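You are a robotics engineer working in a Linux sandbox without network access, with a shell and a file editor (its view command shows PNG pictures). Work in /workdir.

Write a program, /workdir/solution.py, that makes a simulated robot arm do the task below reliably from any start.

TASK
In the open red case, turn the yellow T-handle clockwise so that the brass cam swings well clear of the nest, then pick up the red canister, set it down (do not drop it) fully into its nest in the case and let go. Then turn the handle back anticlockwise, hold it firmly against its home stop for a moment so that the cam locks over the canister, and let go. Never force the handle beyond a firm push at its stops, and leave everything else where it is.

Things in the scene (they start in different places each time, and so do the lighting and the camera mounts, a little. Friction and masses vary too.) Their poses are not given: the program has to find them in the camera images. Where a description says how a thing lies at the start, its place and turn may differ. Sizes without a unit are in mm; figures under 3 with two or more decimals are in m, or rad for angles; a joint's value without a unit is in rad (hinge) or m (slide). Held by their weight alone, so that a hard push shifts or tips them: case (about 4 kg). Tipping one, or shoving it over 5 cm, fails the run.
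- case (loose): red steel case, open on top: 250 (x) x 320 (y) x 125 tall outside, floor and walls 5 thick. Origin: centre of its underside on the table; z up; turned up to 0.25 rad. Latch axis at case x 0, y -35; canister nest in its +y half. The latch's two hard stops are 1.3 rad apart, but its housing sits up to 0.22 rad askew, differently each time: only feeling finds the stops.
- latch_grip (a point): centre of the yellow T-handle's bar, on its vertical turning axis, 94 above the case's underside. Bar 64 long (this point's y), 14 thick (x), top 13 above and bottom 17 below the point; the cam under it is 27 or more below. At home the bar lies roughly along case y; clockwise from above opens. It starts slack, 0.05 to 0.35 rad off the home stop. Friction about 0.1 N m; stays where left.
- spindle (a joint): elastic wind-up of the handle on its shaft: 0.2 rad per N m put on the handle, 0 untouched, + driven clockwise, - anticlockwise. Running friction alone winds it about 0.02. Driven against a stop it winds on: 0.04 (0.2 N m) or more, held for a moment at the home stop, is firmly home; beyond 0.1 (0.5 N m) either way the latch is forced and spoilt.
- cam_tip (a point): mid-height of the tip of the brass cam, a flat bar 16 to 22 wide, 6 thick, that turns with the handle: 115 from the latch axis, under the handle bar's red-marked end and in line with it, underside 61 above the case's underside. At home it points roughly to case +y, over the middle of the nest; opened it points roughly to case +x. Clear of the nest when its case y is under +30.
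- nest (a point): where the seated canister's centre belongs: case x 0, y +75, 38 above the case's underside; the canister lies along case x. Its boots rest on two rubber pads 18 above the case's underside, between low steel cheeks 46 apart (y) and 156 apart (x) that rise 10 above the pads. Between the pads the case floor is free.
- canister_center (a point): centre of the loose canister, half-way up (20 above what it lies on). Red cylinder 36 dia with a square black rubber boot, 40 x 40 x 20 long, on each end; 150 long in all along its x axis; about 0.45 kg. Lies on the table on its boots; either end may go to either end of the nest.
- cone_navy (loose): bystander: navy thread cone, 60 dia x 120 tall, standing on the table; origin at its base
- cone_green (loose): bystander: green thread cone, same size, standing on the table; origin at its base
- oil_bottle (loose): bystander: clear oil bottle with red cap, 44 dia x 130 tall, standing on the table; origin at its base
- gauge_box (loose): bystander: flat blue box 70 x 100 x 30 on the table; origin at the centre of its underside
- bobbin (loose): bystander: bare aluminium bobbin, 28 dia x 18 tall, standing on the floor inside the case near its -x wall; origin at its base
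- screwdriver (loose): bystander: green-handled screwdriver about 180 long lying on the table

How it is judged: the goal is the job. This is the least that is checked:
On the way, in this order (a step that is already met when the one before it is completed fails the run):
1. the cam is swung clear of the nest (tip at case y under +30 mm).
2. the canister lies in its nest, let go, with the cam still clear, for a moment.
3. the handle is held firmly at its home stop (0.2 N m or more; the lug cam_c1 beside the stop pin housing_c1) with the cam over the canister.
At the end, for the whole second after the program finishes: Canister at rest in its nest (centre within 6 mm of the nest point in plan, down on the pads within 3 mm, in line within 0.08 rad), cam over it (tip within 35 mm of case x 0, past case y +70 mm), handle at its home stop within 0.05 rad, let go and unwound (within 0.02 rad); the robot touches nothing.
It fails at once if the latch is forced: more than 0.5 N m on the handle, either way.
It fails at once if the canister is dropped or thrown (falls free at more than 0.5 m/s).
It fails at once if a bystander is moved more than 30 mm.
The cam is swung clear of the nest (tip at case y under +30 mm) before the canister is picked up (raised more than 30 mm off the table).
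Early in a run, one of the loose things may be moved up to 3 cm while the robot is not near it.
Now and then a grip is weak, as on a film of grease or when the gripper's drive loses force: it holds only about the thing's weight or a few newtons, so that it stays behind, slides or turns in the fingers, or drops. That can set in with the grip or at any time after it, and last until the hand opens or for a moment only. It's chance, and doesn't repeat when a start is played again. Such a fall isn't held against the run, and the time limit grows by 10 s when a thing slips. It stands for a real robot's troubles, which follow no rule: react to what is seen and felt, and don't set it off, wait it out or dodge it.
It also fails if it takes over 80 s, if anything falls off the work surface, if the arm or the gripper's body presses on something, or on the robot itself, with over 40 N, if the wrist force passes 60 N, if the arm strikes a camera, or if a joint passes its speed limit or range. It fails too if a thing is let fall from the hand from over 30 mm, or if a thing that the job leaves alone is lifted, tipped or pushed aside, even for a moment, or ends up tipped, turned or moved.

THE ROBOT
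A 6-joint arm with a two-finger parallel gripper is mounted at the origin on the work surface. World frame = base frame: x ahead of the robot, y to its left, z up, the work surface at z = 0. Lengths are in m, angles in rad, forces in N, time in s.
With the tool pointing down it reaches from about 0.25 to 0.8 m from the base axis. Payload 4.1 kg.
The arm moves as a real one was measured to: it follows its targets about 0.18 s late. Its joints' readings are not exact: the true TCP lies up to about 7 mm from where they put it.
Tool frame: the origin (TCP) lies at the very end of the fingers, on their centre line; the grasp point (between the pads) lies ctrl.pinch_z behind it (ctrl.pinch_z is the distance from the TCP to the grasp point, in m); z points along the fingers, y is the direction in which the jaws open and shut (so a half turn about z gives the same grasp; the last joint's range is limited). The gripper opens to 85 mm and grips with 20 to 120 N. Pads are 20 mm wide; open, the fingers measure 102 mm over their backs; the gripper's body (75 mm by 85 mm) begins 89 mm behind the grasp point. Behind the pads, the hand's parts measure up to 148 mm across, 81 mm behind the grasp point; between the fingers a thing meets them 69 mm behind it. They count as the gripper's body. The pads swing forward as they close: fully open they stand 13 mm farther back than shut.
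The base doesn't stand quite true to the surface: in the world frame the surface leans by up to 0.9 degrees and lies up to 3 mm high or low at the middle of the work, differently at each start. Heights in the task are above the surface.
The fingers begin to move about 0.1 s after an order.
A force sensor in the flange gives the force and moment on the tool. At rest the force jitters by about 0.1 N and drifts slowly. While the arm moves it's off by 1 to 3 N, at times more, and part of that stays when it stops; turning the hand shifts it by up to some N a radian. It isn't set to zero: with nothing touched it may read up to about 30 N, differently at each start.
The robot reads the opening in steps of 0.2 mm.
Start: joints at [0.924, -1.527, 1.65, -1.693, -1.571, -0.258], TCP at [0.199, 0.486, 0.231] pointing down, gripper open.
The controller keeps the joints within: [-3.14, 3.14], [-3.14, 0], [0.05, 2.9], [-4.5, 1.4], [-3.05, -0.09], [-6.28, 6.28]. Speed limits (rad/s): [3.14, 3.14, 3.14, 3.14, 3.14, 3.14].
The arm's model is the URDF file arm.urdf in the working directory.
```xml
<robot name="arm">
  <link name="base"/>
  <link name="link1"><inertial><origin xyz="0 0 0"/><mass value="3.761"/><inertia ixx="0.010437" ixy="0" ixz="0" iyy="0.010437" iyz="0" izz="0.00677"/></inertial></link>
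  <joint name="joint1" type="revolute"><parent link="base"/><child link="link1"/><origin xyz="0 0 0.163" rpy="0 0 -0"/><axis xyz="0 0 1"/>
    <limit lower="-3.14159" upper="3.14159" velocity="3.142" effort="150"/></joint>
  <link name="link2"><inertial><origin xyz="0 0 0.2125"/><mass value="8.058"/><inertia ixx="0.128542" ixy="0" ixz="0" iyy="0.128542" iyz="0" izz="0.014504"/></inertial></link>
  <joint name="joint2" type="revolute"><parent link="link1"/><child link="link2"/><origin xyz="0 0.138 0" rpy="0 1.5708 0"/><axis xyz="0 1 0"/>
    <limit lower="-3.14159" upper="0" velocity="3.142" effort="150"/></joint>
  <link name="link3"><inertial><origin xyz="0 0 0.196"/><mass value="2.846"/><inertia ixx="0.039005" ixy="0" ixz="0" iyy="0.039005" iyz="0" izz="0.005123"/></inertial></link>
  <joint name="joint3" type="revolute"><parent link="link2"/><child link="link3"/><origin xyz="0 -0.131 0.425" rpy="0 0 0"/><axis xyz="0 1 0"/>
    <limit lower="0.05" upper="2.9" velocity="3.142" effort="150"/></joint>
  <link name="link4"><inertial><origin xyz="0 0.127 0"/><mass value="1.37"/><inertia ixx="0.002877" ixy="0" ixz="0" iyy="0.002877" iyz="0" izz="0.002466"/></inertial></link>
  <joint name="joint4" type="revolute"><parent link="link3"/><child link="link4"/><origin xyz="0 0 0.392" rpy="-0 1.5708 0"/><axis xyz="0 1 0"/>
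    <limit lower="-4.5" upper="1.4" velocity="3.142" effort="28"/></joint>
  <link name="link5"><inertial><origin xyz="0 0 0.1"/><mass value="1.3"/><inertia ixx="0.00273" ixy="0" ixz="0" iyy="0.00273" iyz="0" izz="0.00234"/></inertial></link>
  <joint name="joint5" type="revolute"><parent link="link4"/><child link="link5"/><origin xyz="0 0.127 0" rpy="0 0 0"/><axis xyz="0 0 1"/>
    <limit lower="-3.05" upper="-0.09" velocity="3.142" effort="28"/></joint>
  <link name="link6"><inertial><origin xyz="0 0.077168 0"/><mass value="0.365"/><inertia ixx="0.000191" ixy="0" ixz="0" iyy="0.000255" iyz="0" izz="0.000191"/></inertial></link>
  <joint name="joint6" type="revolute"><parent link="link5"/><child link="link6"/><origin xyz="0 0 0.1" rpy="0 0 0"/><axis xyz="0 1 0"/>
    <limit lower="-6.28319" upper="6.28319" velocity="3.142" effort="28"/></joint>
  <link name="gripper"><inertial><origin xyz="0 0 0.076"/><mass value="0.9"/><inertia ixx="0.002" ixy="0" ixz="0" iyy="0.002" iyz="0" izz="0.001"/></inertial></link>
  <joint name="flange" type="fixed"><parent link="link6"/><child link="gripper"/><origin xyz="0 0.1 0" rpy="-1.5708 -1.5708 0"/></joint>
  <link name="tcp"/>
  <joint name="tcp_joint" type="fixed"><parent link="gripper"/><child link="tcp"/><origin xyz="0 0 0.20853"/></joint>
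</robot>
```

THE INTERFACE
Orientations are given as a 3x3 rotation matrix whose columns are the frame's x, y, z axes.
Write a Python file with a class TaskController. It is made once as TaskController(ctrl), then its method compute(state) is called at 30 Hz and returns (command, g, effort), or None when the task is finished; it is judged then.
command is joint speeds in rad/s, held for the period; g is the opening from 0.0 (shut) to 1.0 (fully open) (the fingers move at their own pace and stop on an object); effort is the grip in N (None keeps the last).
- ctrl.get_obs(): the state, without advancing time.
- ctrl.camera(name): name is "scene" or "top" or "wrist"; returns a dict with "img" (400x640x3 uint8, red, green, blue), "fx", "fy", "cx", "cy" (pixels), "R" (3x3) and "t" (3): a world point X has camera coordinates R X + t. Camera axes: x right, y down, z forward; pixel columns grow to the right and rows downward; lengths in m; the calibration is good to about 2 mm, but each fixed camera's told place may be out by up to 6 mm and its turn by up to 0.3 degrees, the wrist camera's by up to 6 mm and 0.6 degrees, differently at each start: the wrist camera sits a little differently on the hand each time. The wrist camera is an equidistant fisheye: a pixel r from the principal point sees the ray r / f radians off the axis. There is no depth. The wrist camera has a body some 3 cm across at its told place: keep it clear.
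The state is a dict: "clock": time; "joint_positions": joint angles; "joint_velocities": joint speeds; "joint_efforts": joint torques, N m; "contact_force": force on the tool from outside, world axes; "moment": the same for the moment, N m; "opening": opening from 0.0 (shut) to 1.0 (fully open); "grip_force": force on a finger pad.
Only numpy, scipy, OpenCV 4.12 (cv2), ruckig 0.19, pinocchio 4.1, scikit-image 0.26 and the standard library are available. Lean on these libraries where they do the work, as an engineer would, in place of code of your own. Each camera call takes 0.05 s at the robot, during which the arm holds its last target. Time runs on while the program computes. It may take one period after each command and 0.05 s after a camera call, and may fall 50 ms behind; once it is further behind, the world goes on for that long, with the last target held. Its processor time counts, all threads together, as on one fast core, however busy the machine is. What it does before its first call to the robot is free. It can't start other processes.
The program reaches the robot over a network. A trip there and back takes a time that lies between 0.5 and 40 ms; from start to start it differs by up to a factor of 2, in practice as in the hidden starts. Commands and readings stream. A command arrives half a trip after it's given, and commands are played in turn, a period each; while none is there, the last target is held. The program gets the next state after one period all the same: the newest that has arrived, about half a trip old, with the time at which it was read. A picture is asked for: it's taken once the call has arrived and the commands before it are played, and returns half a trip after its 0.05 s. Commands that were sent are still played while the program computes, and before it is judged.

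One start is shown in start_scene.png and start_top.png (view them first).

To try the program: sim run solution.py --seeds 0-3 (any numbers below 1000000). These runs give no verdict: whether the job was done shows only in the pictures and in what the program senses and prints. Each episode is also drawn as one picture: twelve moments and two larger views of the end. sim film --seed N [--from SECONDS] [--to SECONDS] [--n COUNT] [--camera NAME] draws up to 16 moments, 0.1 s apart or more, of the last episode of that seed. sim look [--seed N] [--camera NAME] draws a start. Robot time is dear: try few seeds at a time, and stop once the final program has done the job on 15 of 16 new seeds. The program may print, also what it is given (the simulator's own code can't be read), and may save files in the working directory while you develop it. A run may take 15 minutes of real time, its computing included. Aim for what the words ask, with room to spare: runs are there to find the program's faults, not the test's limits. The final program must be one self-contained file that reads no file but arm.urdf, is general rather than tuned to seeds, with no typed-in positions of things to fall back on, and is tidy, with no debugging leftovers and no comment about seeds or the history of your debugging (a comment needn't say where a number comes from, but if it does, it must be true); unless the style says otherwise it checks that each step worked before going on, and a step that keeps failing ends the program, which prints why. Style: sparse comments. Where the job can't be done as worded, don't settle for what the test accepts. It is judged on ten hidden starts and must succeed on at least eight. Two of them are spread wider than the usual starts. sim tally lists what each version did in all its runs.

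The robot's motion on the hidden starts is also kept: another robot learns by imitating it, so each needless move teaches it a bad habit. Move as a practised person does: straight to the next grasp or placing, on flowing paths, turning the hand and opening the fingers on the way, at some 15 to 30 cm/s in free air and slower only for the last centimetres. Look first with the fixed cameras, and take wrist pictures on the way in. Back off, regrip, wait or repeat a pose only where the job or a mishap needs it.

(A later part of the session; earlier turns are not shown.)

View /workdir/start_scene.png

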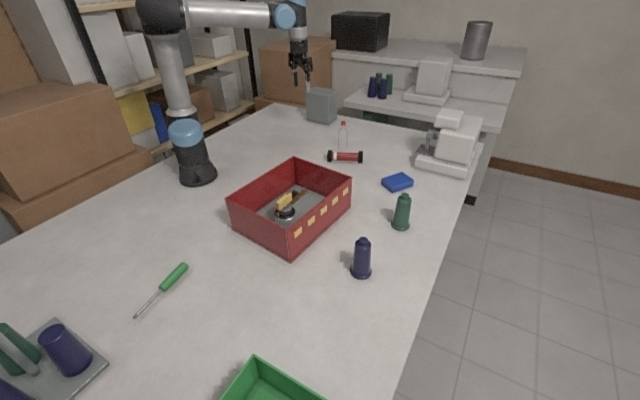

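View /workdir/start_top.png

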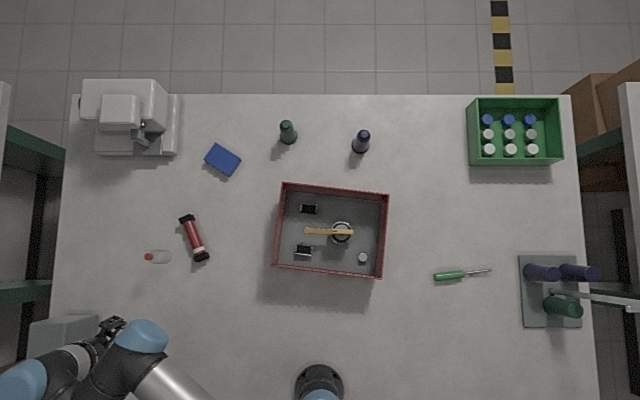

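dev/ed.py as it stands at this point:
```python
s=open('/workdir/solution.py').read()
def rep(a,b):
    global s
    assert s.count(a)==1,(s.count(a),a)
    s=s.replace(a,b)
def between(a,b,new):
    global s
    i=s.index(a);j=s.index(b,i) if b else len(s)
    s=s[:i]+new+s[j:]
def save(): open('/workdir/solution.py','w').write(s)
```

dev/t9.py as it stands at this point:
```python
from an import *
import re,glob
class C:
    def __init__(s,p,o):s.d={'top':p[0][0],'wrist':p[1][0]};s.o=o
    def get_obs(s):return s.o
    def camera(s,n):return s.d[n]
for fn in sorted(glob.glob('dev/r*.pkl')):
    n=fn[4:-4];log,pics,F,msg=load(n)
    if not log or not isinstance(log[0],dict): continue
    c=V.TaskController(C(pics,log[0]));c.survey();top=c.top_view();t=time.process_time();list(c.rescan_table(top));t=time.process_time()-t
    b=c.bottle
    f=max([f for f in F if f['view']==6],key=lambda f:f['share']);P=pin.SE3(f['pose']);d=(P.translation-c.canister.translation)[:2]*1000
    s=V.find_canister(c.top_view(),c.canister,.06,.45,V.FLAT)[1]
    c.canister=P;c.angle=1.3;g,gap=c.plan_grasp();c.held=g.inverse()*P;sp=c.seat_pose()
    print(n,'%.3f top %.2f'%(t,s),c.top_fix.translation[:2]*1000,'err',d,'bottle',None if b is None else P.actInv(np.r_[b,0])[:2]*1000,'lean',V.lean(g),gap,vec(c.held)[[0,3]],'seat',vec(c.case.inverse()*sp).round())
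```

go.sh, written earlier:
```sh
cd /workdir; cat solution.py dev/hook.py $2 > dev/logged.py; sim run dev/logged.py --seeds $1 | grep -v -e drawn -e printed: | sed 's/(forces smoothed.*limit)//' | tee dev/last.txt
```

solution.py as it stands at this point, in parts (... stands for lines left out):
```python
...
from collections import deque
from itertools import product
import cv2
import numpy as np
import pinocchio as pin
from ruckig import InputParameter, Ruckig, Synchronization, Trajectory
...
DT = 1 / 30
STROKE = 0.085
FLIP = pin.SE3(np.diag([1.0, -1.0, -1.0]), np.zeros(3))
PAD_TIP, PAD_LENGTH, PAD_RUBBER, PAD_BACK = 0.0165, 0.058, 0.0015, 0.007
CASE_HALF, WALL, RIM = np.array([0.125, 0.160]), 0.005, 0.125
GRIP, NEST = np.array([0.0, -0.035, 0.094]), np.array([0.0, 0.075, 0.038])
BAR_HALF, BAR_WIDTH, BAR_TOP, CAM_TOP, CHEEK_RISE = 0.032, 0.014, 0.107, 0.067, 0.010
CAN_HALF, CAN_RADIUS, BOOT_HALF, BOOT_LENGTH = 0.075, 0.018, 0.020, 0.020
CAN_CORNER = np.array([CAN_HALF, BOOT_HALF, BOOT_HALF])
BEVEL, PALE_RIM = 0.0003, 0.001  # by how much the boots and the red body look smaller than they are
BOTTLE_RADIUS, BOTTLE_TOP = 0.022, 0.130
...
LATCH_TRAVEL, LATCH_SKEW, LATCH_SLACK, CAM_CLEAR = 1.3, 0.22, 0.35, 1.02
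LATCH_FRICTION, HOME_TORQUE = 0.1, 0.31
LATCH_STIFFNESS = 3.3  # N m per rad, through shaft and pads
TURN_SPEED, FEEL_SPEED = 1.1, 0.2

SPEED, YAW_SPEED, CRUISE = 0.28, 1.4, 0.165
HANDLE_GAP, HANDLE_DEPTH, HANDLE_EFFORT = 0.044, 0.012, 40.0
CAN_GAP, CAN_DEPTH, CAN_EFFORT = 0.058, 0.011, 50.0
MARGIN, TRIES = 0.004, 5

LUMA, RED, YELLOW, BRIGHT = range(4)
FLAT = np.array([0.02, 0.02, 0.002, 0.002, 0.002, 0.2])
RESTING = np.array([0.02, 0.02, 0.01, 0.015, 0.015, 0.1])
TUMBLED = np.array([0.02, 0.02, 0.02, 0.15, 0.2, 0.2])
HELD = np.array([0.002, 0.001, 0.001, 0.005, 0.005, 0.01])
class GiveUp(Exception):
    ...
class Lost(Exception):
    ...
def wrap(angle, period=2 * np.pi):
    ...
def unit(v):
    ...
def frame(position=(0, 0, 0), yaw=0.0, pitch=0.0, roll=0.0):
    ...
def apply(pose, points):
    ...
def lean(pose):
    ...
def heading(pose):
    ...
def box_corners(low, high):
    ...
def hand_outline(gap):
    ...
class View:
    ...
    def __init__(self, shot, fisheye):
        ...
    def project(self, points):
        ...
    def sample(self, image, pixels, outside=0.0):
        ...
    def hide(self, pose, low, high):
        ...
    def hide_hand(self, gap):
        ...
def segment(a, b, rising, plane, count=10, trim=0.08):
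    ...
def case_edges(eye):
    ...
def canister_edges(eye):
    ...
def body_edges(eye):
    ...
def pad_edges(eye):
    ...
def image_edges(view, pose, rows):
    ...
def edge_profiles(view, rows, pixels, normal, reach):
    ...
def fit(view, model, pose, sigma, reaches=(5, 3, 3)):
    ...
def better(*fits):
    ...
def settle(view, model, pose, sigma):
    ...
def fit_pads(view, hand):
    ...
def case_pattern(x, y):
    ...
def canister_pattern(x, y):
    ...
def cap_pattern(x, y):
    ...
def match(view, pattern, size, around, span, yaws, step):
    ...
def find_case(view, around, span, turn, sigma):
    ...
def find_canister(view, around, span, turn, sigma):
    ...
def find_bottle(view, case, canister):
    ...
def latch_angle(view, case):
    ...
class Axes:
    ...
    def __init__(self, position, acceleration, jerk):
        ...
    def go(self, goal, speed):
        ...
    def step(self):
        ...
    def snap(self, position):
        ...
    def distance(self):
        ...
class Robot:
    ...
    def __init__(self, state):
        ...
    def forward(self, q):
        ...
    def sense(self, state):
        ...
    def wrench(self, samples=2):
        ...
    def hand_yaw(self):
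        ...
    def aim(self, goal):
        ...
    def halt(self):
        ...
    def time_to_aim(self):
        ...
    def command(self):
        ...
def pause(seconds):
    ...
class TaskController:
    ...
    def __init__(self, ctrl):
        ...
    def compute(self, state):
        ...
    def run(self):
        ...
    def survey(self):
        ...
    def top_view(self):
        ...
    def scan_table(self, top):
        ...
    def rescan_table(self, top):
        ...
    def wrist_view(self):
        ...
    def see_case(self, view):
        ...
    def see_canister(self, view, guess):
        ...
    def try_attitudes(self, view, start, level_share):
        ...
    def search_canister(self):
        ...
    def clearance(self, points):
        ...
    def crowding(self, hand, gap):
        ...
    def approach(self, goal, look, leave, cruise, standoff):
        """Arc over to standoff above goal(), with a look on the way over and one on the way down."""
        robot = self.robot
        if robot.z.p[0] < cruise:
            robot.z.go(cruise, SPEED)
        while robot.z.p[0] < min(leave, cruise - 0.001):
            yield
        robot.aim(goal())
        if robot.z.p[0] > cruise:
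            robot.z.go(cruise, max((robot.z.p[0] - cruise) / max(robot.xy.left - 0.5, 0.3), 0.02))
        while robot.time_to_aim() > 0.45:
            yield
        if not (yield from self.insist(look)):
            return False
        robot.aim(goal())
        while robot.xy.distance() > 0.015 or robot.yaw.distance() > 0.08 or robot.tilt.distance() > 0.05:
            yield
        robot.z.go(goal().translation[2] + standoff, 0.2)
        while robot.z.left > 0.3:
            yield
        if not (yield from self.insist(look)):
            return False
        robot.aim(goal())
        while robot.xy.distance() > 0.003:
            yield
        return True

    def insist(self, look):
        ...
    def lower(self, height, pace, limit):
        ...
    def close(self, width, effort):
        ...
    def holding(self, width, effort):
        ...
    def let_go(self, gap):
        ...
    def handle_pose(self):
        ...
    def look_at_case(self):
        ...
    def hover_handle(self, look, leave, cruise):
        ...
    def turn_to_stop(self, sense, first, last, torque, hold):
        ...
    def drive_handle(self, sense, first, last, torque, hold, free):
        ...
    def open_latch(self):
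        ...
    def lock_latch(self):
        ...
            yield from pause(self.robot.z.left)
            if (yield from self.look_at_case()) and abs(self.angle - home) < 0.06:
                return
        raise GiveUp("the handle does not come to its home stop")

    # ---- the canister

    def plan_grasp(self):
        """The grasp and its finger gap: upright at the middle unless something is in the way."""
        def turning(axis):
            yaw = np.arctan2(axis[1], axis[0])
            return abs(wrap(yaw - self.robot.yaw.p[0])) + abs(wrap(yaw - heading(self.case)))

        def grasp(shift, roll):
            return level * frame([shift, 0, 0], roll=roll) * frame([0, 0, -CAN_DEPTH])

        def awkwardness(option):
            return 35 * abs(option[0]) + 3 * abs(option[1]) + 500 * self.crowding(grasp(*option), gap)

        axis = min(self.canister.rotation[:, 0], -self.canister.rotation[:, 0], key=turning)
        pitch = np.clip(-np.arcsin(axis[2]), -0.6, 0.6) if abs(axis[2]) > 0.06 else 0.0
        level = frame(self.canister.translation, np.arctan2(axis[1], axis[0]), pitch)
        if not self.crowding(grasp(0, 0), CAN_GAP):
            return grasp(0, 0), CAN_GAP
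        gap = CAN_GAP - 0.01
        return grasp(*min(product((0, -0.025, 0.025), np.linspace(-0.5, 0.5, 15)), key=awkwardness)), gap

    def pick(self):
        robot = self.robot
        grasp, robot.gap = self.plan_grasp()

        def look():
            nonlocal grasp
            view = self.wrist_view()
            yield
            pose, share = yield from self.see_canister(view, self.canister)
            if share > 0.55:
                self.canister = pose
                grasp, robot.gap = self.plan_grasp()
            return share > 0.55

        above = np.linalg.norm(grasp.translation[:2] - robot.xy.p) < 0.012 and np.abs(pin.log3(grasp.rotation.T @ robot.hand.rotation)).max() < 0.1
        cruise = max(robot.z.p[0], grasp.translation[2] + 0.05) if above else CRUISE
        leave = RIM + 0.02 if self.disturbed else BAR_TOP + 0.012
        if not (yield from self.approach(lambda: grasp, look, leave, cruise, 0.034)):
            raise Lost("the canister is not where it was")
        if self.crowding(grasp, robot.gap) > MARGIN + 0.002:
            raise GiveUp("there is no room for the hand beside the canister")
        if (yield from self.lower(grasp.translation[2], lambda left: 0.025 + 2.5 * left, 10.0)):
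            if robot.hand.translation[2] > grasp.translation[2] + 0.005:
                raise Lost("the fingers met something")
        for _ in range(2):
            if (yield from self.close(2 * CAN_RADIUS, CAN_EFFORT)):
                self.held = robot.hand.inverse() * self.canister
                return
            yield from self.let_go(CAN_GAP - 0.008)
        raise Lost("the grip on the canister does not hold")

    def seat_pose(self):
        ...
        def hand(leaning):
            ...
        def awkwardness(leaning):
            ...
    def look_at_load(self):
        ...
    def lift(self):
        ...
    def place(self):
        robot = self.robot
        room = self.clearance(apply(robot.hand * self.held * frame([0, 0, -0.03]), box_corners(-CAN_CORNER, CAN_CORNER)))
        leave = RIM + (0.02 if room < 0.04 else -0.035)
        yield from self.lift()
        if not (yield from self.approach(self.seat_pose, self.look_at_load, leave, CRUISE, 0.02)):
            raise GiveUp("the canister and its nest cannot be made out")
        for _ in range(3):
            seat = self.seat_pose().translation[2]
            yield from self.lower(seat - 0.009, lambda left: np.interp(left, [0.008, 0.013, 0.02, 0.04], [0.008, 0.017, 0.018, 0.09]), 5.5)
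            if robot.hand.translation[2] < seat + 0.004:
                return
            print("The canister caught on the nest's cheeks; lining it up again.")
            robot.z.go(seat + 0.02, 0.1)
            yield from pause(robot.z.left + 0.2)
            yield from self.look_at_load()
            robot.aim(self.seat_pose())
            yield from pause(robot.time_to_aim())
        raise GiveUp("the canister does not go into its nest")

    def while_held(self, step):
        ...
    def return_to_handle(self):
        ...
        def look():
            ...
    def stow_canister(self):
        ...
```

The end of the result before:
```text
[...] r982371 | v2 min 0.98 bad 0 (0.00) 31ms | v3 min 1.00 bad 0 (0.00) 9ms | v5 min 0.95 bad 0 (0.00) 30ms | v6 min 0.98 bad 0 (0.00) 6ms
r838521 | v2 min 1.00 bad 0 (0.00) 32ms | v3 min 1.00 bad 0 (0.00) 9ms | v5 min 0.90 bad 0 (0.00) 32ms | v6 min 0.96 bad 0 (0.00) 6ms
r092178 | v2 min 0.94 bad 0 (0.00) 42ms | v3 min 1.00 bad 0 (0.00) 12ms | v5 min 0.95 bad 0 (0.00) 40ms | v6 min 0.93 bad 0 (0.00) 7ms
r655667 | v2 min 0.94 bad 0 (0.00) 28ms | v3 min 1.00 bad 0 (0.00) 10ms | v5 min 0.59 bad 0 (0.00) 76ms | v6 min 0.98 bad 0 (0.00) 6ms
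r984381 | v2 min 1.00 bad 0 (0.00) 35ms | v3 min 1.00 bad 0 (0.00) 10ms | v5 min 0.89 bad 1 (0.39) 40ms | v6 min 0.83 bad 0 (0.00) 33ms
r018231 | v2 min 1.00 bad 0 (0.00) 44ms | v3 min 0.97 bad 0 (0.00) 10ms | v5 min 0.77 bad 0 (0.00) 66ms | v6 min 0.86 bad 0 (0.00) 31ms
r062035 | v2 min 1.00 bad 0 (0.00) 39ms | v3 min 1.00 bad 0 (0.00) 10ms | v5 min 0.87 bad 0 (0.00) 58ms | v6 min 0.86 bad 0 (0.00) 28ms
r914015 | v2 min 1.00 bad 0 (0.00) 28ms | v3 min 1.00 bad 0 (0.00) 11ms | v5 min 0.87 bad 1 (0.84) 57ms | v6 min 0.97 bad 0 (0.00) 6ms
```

```bash
cd /workdir/dev; cat > edit5.py <<'E'
from ed import *
between("    def plan_grasp(","        if (yield from self.lower(grasp",'''    def grasp_pose(self, shift, pitch, roll):
        def turning(axis):
            yaw = np.arctan2(axis[1], axis[0])
            return abs(wrap(yaw - self.robot.yaw.p[0])) + abs(wrap(yaw - heading(self.case)))

        axis = min(self.canister.rotation[:, 0], -self.canister.rotation[:, 0], key=turning)
        slope = np.clip(-np.arcsin(axis[2]), -0.6, 0.6) if abs(axis[2]) > 0.06 else 0.0
        along = frame(self.canister.translation, np.arctan2(axis[1], axis[0]), slope)
        return along * frame([shift, 0, 0], 0, pitch, roll) * frame([0, 0, 0.006 * (abs(pitch) + abs(roll)) - CAN_DEPTH])

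    def plan_grasp(self, style):
        """Keep a grasp style (shift, pitch, roll) while it has room; else take the plainest one that has."""
        def crowding(style):
            return self.crowding(self.grasp_pose(*style), CAN_GAP - 0.008 * any(style))

        if crowding(style) > 0.001:
            best = np.inf
            for option in GRASP_STYLES:
                if (short := crowding(option)) < best - 0.0005:
                    best, style = short, option
                if best == 0:
                    break
        self.robot.gap = CAN_GAP - 0.008 * any(style)
        return style, self.grasp_pose(*style)

    def pick(self):
        robot = self.robot
        style, grasp = self.plan_grasp(GRASP_STYLES[0])

        def look():
            nonlocal style, grasp
            view = self.wrist_view()
            yield
            pose, share = yield from self.see_canister(view, self.canister)
            if share > 0.55:
                self.canister = pose
                style, grasp = self.plan_grasp(style)
            return share > 0.55

        off = robot.hand.inverse() * grasp
        above = np.linalg.norm(off.translation[:2]) < 0.012 and np.linalg.norm(pin.log3(off.rotation)) < 0.1
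        cruise = max(robot.z.p[0], grasp.translation[2] + 0.05) if above else CRUISE
        leave = RIM + 0.02 if self.disturbed else BAR_TOP + 0.012
        if not (yield from self.approach(lambda: grasp, look, leave, cruise, 0.034)):
            raise Lost("the canister is not where it was")
        if self.crowding(grasp, robot.gap) > MARGIN + 0.002:
            raise GiveUp("there is no room for the hand beside the canister")
''')
rep("MARGIN, TRIES = 0.004, 5","""GRASP_STYLES = sorted(product((0, -0.015, 0.015, -0.03, 0.03), (0, -0.18, 0.18, -0.35, 0.35), np.arange(-3, 4) * 0.115),
                      key=lambda style: np.abs(style) @ [15, 2, 3])
MARGIN, TRIES = 0.004, 5""")
rep("        while robot.xy.distance() > 0.003:","        while robot.xy.distance() > 0.003 or max(robot.yaw.distance(), robot.tilt.distance()) > 0.03:")
rep("room = self.clearance(apply(robot.hand * self.held * frame([0, 0, -0.03]), box_corners(-CAN_CORNER, CAN_CORNER)))\n        leave = RIM + (0.02 if room < 0.04 else -0.035)",
    "axis = apply(robot.hand * self.held, np.linspace([-CAN_HALF, 0, 0], [CAN_HALF, 0, 0], 9))\n        leave = RIM + (0.02 if self.clearance(axis) < 0.06 else -0.035)")
save()
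E
python edit5.py; cd ..; python dev/t9.py | grep 062035; bash dev/go.sh 18-25 | grep -v log; python dev/sm.py; python dev/an.py r062035 | grep cani | cut -c1-130 | uniq -w 60
```

```text
seed 18: ran (28.52 s)
  peaks : {'wrist_N': 10.61, 'joint_speed': 0.35}
    27.2 Done: the canister is seated and the latch is home.
seed 19: ran (27.26 s)
  peaks : {'wrist_N': 20.0, 'joint_speed': 0.35}
    25.9 Done: the canister is seated and the latch is home.
seed 20: ran (25.32 s)
  peaks : {'wrist_N': 18.86, 'joint_speed': 0.38}
    24.0 Done: the canister is seated and the latch is home.
seed 21: ran (26.22 s)
  peaks : {'wrist_N': 24.18, 'joint_speed': 0.35}
    24.9 Done: the canister is seated and the latch is home.
seed 22: ran (26.09 s)
  peaks : {'wrist_N': 13.86, 'joint_speed': 0.35}
    24.8 Done: the canister is seated and the latch is home.
seed 23: ran (33.12 s)
  peaks : {'wrist_N': 29.58, 'joint_speed': 0.53}
    12.3 Trying again: the canister slipped from the fingers.
    31.8 Done: the canister is seated and the latch is home.
seed 24: ran (26.57 s)
  peaks : {'wrist_N': 19.21, 'joint_speed': 0.35}
    25.3 Done: the canister is seated and the latch is home.
seed 25: ran (27.99 s)
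  peaks : {'wrist_N': 17.38, 'joint_speed': 0.35}
    26.7 Done: the canister is seated and the latch is home.
8 run
r062035 T 27.2 cpu 0.049 open peak 0.28 t>.25 0.1 dur 3.1 lock peak 0.34 t>.25 1.1 dur 3.5 touch [0.02 0.09 0.32] F 18 held [-28.5   0.8   1.2] 0.97
  ang 0.19 open 1.32 end 0.02
r914015 T 25.9 cpu 0.032 open peak 0.28 t>.25 0.1 dur 2.8 lock peak 0.33 t>.25 1.0 dur 3.4 touch [-0.21 -0.19  1.44] F 24 held [-0.5  1.  10.1] 0.81
  ang 0.24 open 1.37 end 0.06
r214054 T 24.0 cpu 0.035 open peak 0.29 t>.25 0.2 dur 2.5 lock peak 0.31 t>.25 1.0 dur 3.4 touch [-0.22 -0.28 -0.82] F 23 held [-0.1 -0.8  8.9] 0.76
  ang -0.10 open 1.13 end -0.19
r549460 T 24.9 cpu 0.023 open peak 0.32 t>.25 0.2 dur 2.5 lock peak 0.31 t>.25 0.3 dur 3.4 touch [-0.24 -0.18 -0.23] F 17 held [-0.2 -1.3 10.6] 0.86
  ang 0.12 open 1.18 end -0.14
r593345 T 24.8 cpu 0.020 open peak 0.29 t>.25 0.2 dur 2.8 lock peak 0.32 t>.25 1.1 dur 3.3 touch [-0.23  0.1  -1.03] F 17 held [-0.3 -1.5 10. ] 0.76
  ang 0.24 open 1.32 end 0.03
r514875 T 31.8 cpu 0.030 open peak 0.33 t>.25 0.3 dur 2.4 lock peak 0.31 t>.25 0.8 dur 8.1 touch [-0.22  0.13  0.02] F 16 held [-0.2 -1.5  9.3] 0.86
  ang 0.42 open 1.41 end 0.11
r963571 T 25.3 cpu 0.043 open peak 0.29 t>.25 0.1 dur 2.3 lock peak 0.32 t>.25 1.0 dur 3.4 touch [ 2.93 -5.66 14.03] F 14 held [ 2.7 -3.7 24.5] 0.42
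  ang 0.27 open 1.27 end -0.02
r837921 T 26.7 cpu 0.032 open peak 0.30 t>.25 0.2 dur 3.1 lock peak 0.31 t>.25 1.1 dur 3.3 touch [-0.31 -0.25 -1.34] F 12 held [-0.9  3.6  8.2] 0.77
  ang 0.01 open 1.26 end -0.04
 0  0.00                                          cani   1.00 0.008 [ 432.1  419.5   19.5    0.1   -0.  -173.3] 
 1  0.00                                          cani   0.56 0.008 [ 436.7  403.2    0.     2.5    2.6 -177.4] [   13.72  -251.26
 1  0.00                                          cani   0.95 0.004 [ 426.9  409.4   13.9  -10.3  -16.7 -180.6] [   15.71  -239.87
 5  8.17 open_latch/turn_to_stop/let_go           cani   1.00 0.004 [ 429.9  439.1   19.2    0.2   -0.  -174.6] 
 6 10.82 stow_canister/pick/approach              cani   0.90 0.004 [ 426.   452.6    6.     5.2   -2.4 -183.6] [ -24.4   111.37 -
 7 12.12 stow_canister/pick/approach              cani   0.03 0.005 [ 428.2  449.4   14.2    2.1   13.4 -182.9] [   1.98   -3.    
 7 12.12 stow_canister/pick/approach              cani   0.64 0.008 [ 427.8  445.    14.9   -2.    11.1 -182.2] [   2.13   -7.41  
 7 12.12 stow_canister/pick/approach              cani   0.19 0.008 [ 438.4  443.2   11.2    5.4  -26.8 -180. ] [  13.48   -7.2   
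 7 12.12 stow_canister/pick/approach              cani   0.64 0.007 [ 427.8  445.    14.9   -2.    11.1 -182.3] [   2.13   -7.4   
 7 12.12 stow_canister/pick/approach              cani   0.21 0.004 [ 430.4  462.2   13.8    6.1   13.1 -183.4] [   1.95   10.05  
 7 12.12 stow_canister/pick/approach              cani   0.64 0.004 [ 427.8  445.    14.9   -2.1   11.1 -182.3] [   2.13   -7.4   
 7 12.12 stow_canister/pick/approach              cani   0.24 0.004 [ 422.1  446.2   12.6  -14.2  -22.4 -188.6] [  -2.54   -7.2   
 7 12.12 stow_canister/pick/approach              cani   0.64 0.008 [ 427.8  444.9   14.9   -4.6   11.5 -182.3] [   2.13   -7.42  
 7 12.12 stow_canister/pick/approach              cani   0.26 0.007 [ 414.7  448.1    6.1   -7.4  -21.6 -200.3] [  -7.55   -6.68  
 7 12.12 stow_canister/pick/approach              cani   0.18 0.005 [ 408.6  450.7   -0.    -5.4   -9.5 -176.9] [ -11.52   -5.28  
 7 12.12 stow_canister/pick/approach              cani   0.39 0.004 [ 408.5  449.6    0.7   -4.7  -18.9 -209.1] [ -11.65   -6.41  
 8 16.32 stow_canister/while_held/place/approach  cani   0.94 0.004 [ 489.8   65.4  174.6    5.9    3.3 -215.6] [ -28.99    0.27  
 8 16.32 stow_canister/while_held/place/approach  case   0.51 0.003 [ 487.5 -113.4   -0.6    3.2    2.2 -215.1] [503.61 -40.25  37
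 9 16.98 r/while_held/place/approach/insist/pause cani   0.73 0.004 [ 505.2  -34.5  174.7    4.7    2.7 -210.1] [ -29.     -0.01  
10 17.77 stow_canister/while_held/place/approach  cani   0.97 0.002 [ 505.6  -36.7  110.9   -5.8    5.7 -231.3] [ -28.51    0.83  
10 17.77 stow_canister/while_held/place/approach  case   0.94 0.003 [ 488.2 -110.4   -2.2    1.1    5.1 -215. ] [504.43 -37.15  35
Traceback (most recent call last):
  File "/workdir/dev/t9.py", line 14, in <module>
    c.canister=P;c.angle=1.3;g,gap=c.plan_grasp();c.held=g.inverse()*P;sp=c.seat_pose()
                                   ~~~~~~~~~~~~^^
TypeError: TaskController.plan_grasp() missing 1 required positional argument: 'style'
```

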